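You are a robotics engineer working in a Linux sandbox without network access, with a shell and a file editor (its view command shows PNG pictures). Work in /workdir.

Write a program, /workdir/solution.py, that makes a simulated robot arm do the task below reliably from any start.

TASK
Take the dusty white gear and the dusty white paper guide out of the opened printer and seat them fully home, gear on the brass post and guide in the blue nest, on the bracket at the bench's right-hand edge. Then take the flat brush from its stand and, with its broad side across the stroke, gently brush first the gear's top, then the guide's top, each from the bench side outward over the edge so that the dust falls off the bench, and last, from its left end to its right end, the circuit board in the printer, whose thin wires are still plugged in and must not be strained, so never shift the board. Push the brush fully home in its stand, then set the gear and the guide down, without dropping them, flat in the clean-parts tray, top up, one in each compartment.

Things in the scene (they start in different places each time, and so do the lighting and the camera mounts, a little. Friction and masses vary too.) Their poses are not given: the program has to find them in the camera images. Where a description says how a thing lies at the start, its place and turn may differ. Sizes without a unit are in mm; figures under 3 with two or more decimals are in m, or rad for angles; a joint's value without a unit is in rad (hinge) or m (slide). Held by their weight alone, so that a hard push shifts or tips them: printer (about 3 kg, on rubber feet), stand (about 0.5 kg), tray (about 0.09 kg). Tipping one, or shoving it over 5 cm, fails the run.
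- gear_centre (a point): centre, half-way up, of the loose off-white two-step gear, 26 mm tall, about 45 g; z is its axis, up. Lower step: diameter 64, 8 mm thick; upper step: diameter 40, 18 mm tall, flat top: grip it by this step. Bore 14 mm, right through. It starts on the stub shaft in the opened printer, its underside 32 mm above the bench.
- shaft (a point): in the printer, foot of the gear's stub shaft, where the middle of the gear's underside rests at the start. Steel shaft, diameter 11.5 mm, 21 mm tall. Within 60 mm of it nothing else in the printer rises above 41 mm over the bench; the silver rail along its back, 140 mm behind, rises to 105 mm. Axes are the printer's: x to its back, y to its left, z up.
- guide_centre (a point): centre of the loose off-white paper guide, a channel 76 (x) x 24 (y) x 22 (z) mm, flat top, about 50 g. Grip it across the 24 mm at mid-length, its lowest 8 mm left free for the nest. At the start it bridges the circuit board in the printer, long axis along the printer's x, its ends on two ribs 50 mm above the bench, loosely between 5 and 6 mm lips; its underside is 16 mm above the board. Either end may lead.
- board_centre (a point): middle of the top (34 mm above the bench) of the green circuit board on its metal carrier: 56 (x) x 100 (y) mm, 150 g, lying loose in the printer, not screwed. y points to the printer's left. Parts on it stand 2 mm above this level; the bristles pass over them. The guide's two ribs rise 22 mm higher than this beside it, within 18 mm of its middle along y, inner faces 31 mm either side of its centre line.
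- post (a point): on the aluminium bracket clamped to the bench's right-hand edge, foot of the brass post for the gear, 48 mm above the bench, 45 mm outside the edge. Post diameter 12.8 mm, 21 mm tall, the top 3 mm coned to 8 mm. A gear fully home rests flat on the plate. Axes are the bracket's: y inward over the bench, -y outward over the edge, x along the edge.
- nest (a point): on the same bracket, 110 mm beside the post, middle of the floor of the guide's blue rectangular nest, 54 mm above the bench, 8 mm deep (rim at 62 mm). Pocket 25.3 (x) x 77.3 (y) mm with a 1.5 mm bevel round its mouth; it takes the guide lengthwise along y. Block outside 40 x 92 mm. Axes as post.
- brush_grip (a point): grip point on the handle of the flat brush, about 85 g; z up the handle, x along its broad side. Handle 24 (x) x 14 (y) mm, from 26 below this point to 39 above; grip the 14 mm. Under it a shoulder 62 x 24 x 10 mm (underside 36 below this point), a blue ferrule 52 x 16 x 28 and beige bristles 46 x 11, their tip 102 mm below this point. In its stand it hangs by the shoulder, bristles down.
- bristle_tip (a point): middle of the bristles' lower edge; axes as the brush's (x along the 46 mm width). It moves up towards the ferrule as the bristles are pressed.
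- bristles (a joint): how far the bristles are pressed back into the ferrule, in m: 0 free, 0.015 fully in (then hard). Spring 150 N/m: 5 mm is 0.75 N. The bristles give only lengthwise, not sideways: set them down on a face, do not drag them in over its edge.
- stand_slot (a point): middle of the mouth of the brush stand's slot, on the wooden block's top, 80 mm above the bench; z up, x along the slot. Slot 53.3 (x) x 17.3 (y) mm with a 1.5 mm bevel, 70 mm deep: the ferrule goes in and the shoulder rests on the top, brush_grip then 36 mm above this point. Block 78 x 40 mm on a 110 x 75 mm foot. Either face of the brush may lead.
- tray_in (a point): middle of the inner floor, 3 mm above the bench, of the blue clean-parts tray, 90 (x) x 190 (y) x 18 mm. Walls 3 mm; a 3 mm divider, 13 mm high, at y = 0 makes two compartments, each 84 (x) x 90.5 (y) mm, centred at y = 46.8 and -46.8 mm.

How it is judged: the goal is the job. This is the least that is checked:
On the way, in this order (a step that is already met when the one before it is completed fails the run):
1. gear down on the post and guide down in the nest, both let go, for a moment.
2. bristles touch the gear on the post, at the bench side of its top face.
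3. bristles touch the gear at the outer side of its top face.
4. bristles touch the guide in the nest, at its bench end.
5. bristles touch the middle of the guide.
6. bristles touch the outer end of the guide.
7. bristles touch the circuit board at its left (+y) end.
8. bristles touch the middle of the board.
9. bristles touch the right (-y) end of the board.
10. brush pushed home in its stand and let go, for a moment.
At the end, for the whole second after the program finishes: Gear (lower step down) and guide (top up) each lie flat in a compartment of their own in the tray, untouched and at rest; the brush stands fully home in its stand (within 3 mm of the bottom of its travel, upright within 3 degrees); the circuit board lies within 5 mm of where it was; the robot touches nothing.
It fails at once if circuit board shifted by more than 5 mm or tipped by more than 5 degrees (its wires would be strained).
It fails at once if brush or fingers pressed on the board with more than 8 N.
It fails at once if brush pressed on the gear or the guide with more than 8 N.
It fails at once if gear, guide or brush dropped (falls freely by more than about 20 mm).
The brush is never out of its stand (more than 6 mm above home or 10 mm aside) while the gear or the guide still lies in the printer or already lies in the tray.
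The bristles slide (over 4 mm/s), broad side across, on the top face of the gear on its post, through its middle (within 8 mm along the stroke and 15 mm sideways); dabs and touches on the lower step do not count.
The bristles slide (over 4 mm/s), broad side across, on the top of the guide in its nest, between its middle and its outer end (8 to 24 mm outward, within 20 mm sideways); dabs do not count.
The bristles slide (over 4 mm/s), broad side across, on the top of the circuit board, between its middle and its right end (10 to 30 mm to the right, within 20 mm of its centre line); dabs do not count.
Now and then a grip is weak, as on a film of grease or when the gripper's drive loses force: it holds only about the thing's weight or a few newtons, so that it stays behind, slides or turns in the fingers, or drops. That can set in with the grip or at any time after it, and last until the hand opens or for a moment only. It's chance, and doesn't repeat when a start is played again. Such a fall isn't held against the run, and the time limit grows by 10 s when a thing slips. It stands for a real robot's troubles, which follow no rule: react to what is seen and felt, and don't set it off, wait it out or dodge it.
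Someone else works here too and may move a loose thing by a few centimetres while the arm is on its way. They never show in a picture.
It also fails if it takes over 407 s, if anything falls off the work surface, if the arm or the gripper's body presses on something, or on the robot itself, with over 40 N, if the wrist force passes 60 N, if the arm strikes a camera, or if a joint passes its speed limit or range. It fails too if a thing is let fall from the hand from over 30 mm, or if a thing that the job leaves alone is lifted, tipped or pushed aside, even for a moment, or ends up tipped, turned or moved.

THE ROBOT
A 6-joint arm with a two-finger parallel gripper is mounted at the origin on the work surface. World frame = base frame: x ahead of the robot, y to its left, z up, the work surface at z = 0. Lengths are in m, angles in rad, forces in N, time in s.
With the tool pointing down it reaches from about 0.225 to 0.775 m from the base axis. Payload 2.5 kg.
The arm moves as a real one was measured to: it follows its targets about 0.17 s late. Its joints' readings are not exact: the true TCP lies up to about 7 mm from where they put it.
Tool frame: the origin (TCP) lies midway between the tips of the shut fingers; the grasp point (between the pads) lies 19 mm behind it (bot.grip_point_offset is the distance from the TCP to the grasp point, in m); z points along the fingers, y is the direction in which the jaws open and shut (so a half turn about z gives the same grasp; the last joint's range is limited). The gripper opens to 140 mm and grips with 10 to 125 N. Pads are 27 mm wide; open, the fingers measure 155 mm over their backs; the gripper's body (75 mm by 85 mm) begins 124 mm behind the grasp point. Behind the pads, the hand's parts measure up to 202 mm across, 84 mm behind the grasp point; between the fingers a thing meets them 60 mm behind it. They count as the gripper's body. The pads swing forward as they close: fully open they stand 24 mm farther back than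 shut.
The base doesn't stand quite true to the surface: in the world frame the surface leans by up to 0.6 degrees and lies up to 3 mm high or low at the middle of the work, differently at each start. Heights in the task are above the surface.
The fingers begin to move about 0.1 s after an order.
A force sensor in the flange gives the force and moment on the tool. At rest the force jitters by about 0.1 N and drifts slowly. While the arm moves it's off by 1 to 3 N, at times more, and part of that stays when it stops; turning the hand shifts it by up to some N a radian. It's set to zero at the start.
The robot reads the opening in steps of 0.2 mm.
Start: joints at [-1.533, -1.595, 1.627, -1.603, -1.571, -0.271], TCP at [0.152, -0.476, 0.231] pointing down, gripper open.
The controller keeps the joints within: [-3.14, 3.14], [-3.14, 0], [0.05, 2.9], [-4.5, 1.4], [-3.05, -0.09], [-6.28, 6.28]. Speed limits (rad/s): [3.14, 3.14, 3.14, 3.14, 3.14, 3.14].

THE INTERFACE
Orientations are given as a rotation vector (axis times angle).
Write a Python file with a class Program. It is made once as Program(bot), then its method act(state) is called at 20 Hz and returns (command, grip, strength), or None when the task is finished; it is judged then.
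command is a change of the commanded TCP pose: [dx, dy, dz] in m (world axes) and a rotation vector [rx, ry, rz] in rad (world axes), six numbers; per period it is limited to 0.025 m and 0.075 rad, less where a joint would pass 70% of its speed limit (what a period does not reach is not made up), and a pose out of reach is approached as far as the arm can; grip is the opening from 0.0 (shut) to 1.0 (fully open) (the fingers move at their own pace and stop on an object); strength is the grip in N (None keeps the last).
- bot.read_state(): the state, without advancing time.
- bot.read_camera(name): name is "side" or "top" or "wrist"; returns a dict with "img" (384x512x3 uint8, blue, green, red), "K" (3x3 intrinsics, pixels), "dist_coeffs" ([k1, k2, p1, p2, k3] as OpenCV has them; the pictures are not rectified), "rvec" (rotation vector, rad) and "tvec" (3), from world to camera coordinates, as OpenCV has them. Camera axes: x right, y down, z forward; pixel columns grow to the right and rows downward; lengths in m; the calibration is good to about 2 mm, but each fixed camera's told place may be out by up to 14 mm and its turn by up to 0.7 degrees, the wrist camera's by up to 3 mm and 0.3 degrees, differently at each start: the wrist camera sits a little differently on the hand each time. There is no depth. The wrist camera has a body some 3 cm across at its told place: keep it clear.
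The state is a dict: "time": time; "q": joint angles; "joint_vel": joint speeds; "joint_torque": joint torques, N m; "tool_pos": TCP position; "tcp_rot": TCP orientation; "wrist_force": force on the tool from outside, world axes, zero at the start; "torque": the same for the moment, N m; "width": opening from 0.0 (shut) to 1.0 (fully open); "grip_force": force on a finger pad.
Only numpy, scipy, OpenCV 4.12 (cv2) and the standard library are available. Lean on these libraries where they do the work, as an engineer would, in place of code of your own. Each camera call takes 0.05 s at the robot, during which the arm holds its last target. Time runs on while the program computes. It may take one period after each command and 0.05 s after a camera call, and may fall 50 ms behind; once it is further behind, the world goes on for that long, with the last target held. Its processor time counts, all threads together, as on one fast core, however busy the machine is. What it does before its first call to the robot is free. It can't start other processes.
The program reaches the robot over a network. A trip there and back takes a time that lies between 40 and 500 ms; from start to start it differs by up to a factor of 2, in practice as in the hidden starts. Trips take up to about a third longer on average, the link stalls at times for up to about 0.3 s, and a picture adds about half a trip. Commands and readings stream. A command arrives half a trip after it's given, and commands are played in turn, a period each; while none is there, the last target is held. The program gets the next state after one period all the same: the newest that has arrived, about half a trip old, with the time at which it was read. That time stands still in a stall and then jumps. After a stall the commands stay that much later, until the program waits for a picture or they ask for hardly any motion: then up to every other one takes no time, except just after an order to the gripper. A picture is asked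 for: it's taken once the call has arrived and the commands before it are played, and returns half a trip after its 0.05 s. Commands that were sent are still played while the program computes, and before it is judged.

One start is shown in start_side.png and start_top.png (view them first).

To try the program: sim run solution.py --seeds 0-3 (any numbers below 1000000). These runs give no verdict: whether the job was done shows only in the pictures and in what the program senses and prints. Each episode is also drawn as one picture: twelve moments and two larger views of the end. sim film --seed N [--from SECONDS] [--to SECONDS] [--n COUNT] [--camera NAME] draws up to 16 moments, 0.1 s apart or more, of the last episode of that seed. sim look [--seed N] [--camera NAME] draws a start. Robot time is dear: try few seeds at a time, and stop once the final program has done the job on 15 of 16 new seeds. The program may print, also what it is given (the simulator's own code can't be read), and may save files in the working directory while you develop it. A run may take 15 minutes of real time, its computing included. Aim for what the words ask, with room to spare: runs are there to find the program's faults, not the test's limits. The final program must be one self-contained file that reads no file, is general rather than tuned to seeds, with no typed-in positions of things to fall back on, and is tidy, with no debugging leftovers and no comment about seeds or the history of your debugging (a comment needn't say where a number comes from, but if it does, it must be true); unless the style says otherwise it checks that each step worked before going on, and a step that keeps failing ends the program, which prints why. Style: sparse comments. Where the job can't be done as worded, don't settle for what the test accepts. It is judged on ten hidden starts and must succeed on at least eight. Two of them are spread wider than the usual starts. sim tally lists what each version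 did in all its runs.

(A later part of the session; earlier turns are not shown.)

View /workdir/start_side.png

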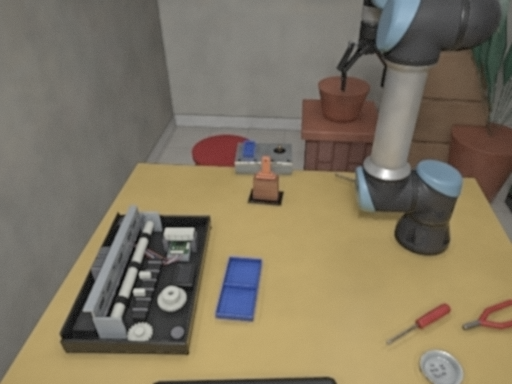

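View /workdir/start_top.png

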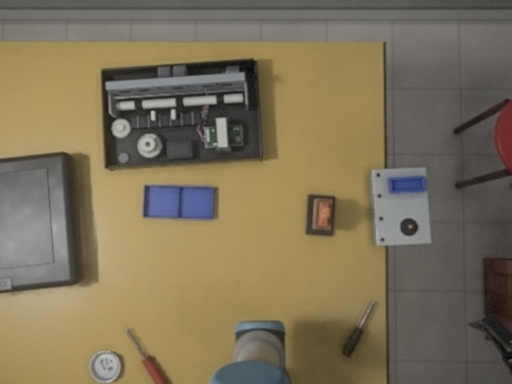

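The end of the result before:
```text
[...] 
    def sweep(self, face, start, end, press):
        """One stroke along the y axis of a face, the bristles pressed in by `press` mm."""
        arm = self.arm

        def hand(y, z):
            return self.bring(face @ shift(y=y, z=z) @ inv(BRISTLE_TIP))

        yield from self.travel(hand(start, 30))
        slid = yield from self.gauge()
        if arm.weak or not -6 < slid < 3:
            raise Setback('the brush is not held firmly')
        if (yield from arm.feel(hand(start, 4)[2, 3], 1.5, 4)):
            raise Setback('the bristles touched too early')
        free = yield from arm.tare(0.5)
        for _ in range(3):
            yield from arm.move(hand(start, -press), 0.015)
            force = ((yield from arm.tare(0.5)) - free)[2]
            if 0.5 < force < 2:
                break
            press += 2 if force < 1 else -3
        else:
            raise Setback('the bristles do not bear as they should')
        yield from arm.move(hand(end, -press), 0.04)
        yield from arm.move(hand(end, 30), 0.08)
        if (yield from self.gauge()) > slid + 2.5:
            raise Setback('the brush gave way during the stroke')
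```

View /workdir/pics/film_40_200.png

View /workdir/pics/film_40_201.png

View /workdir/pics/film_40_202.png

View /workdir/pics/film_40_203.png

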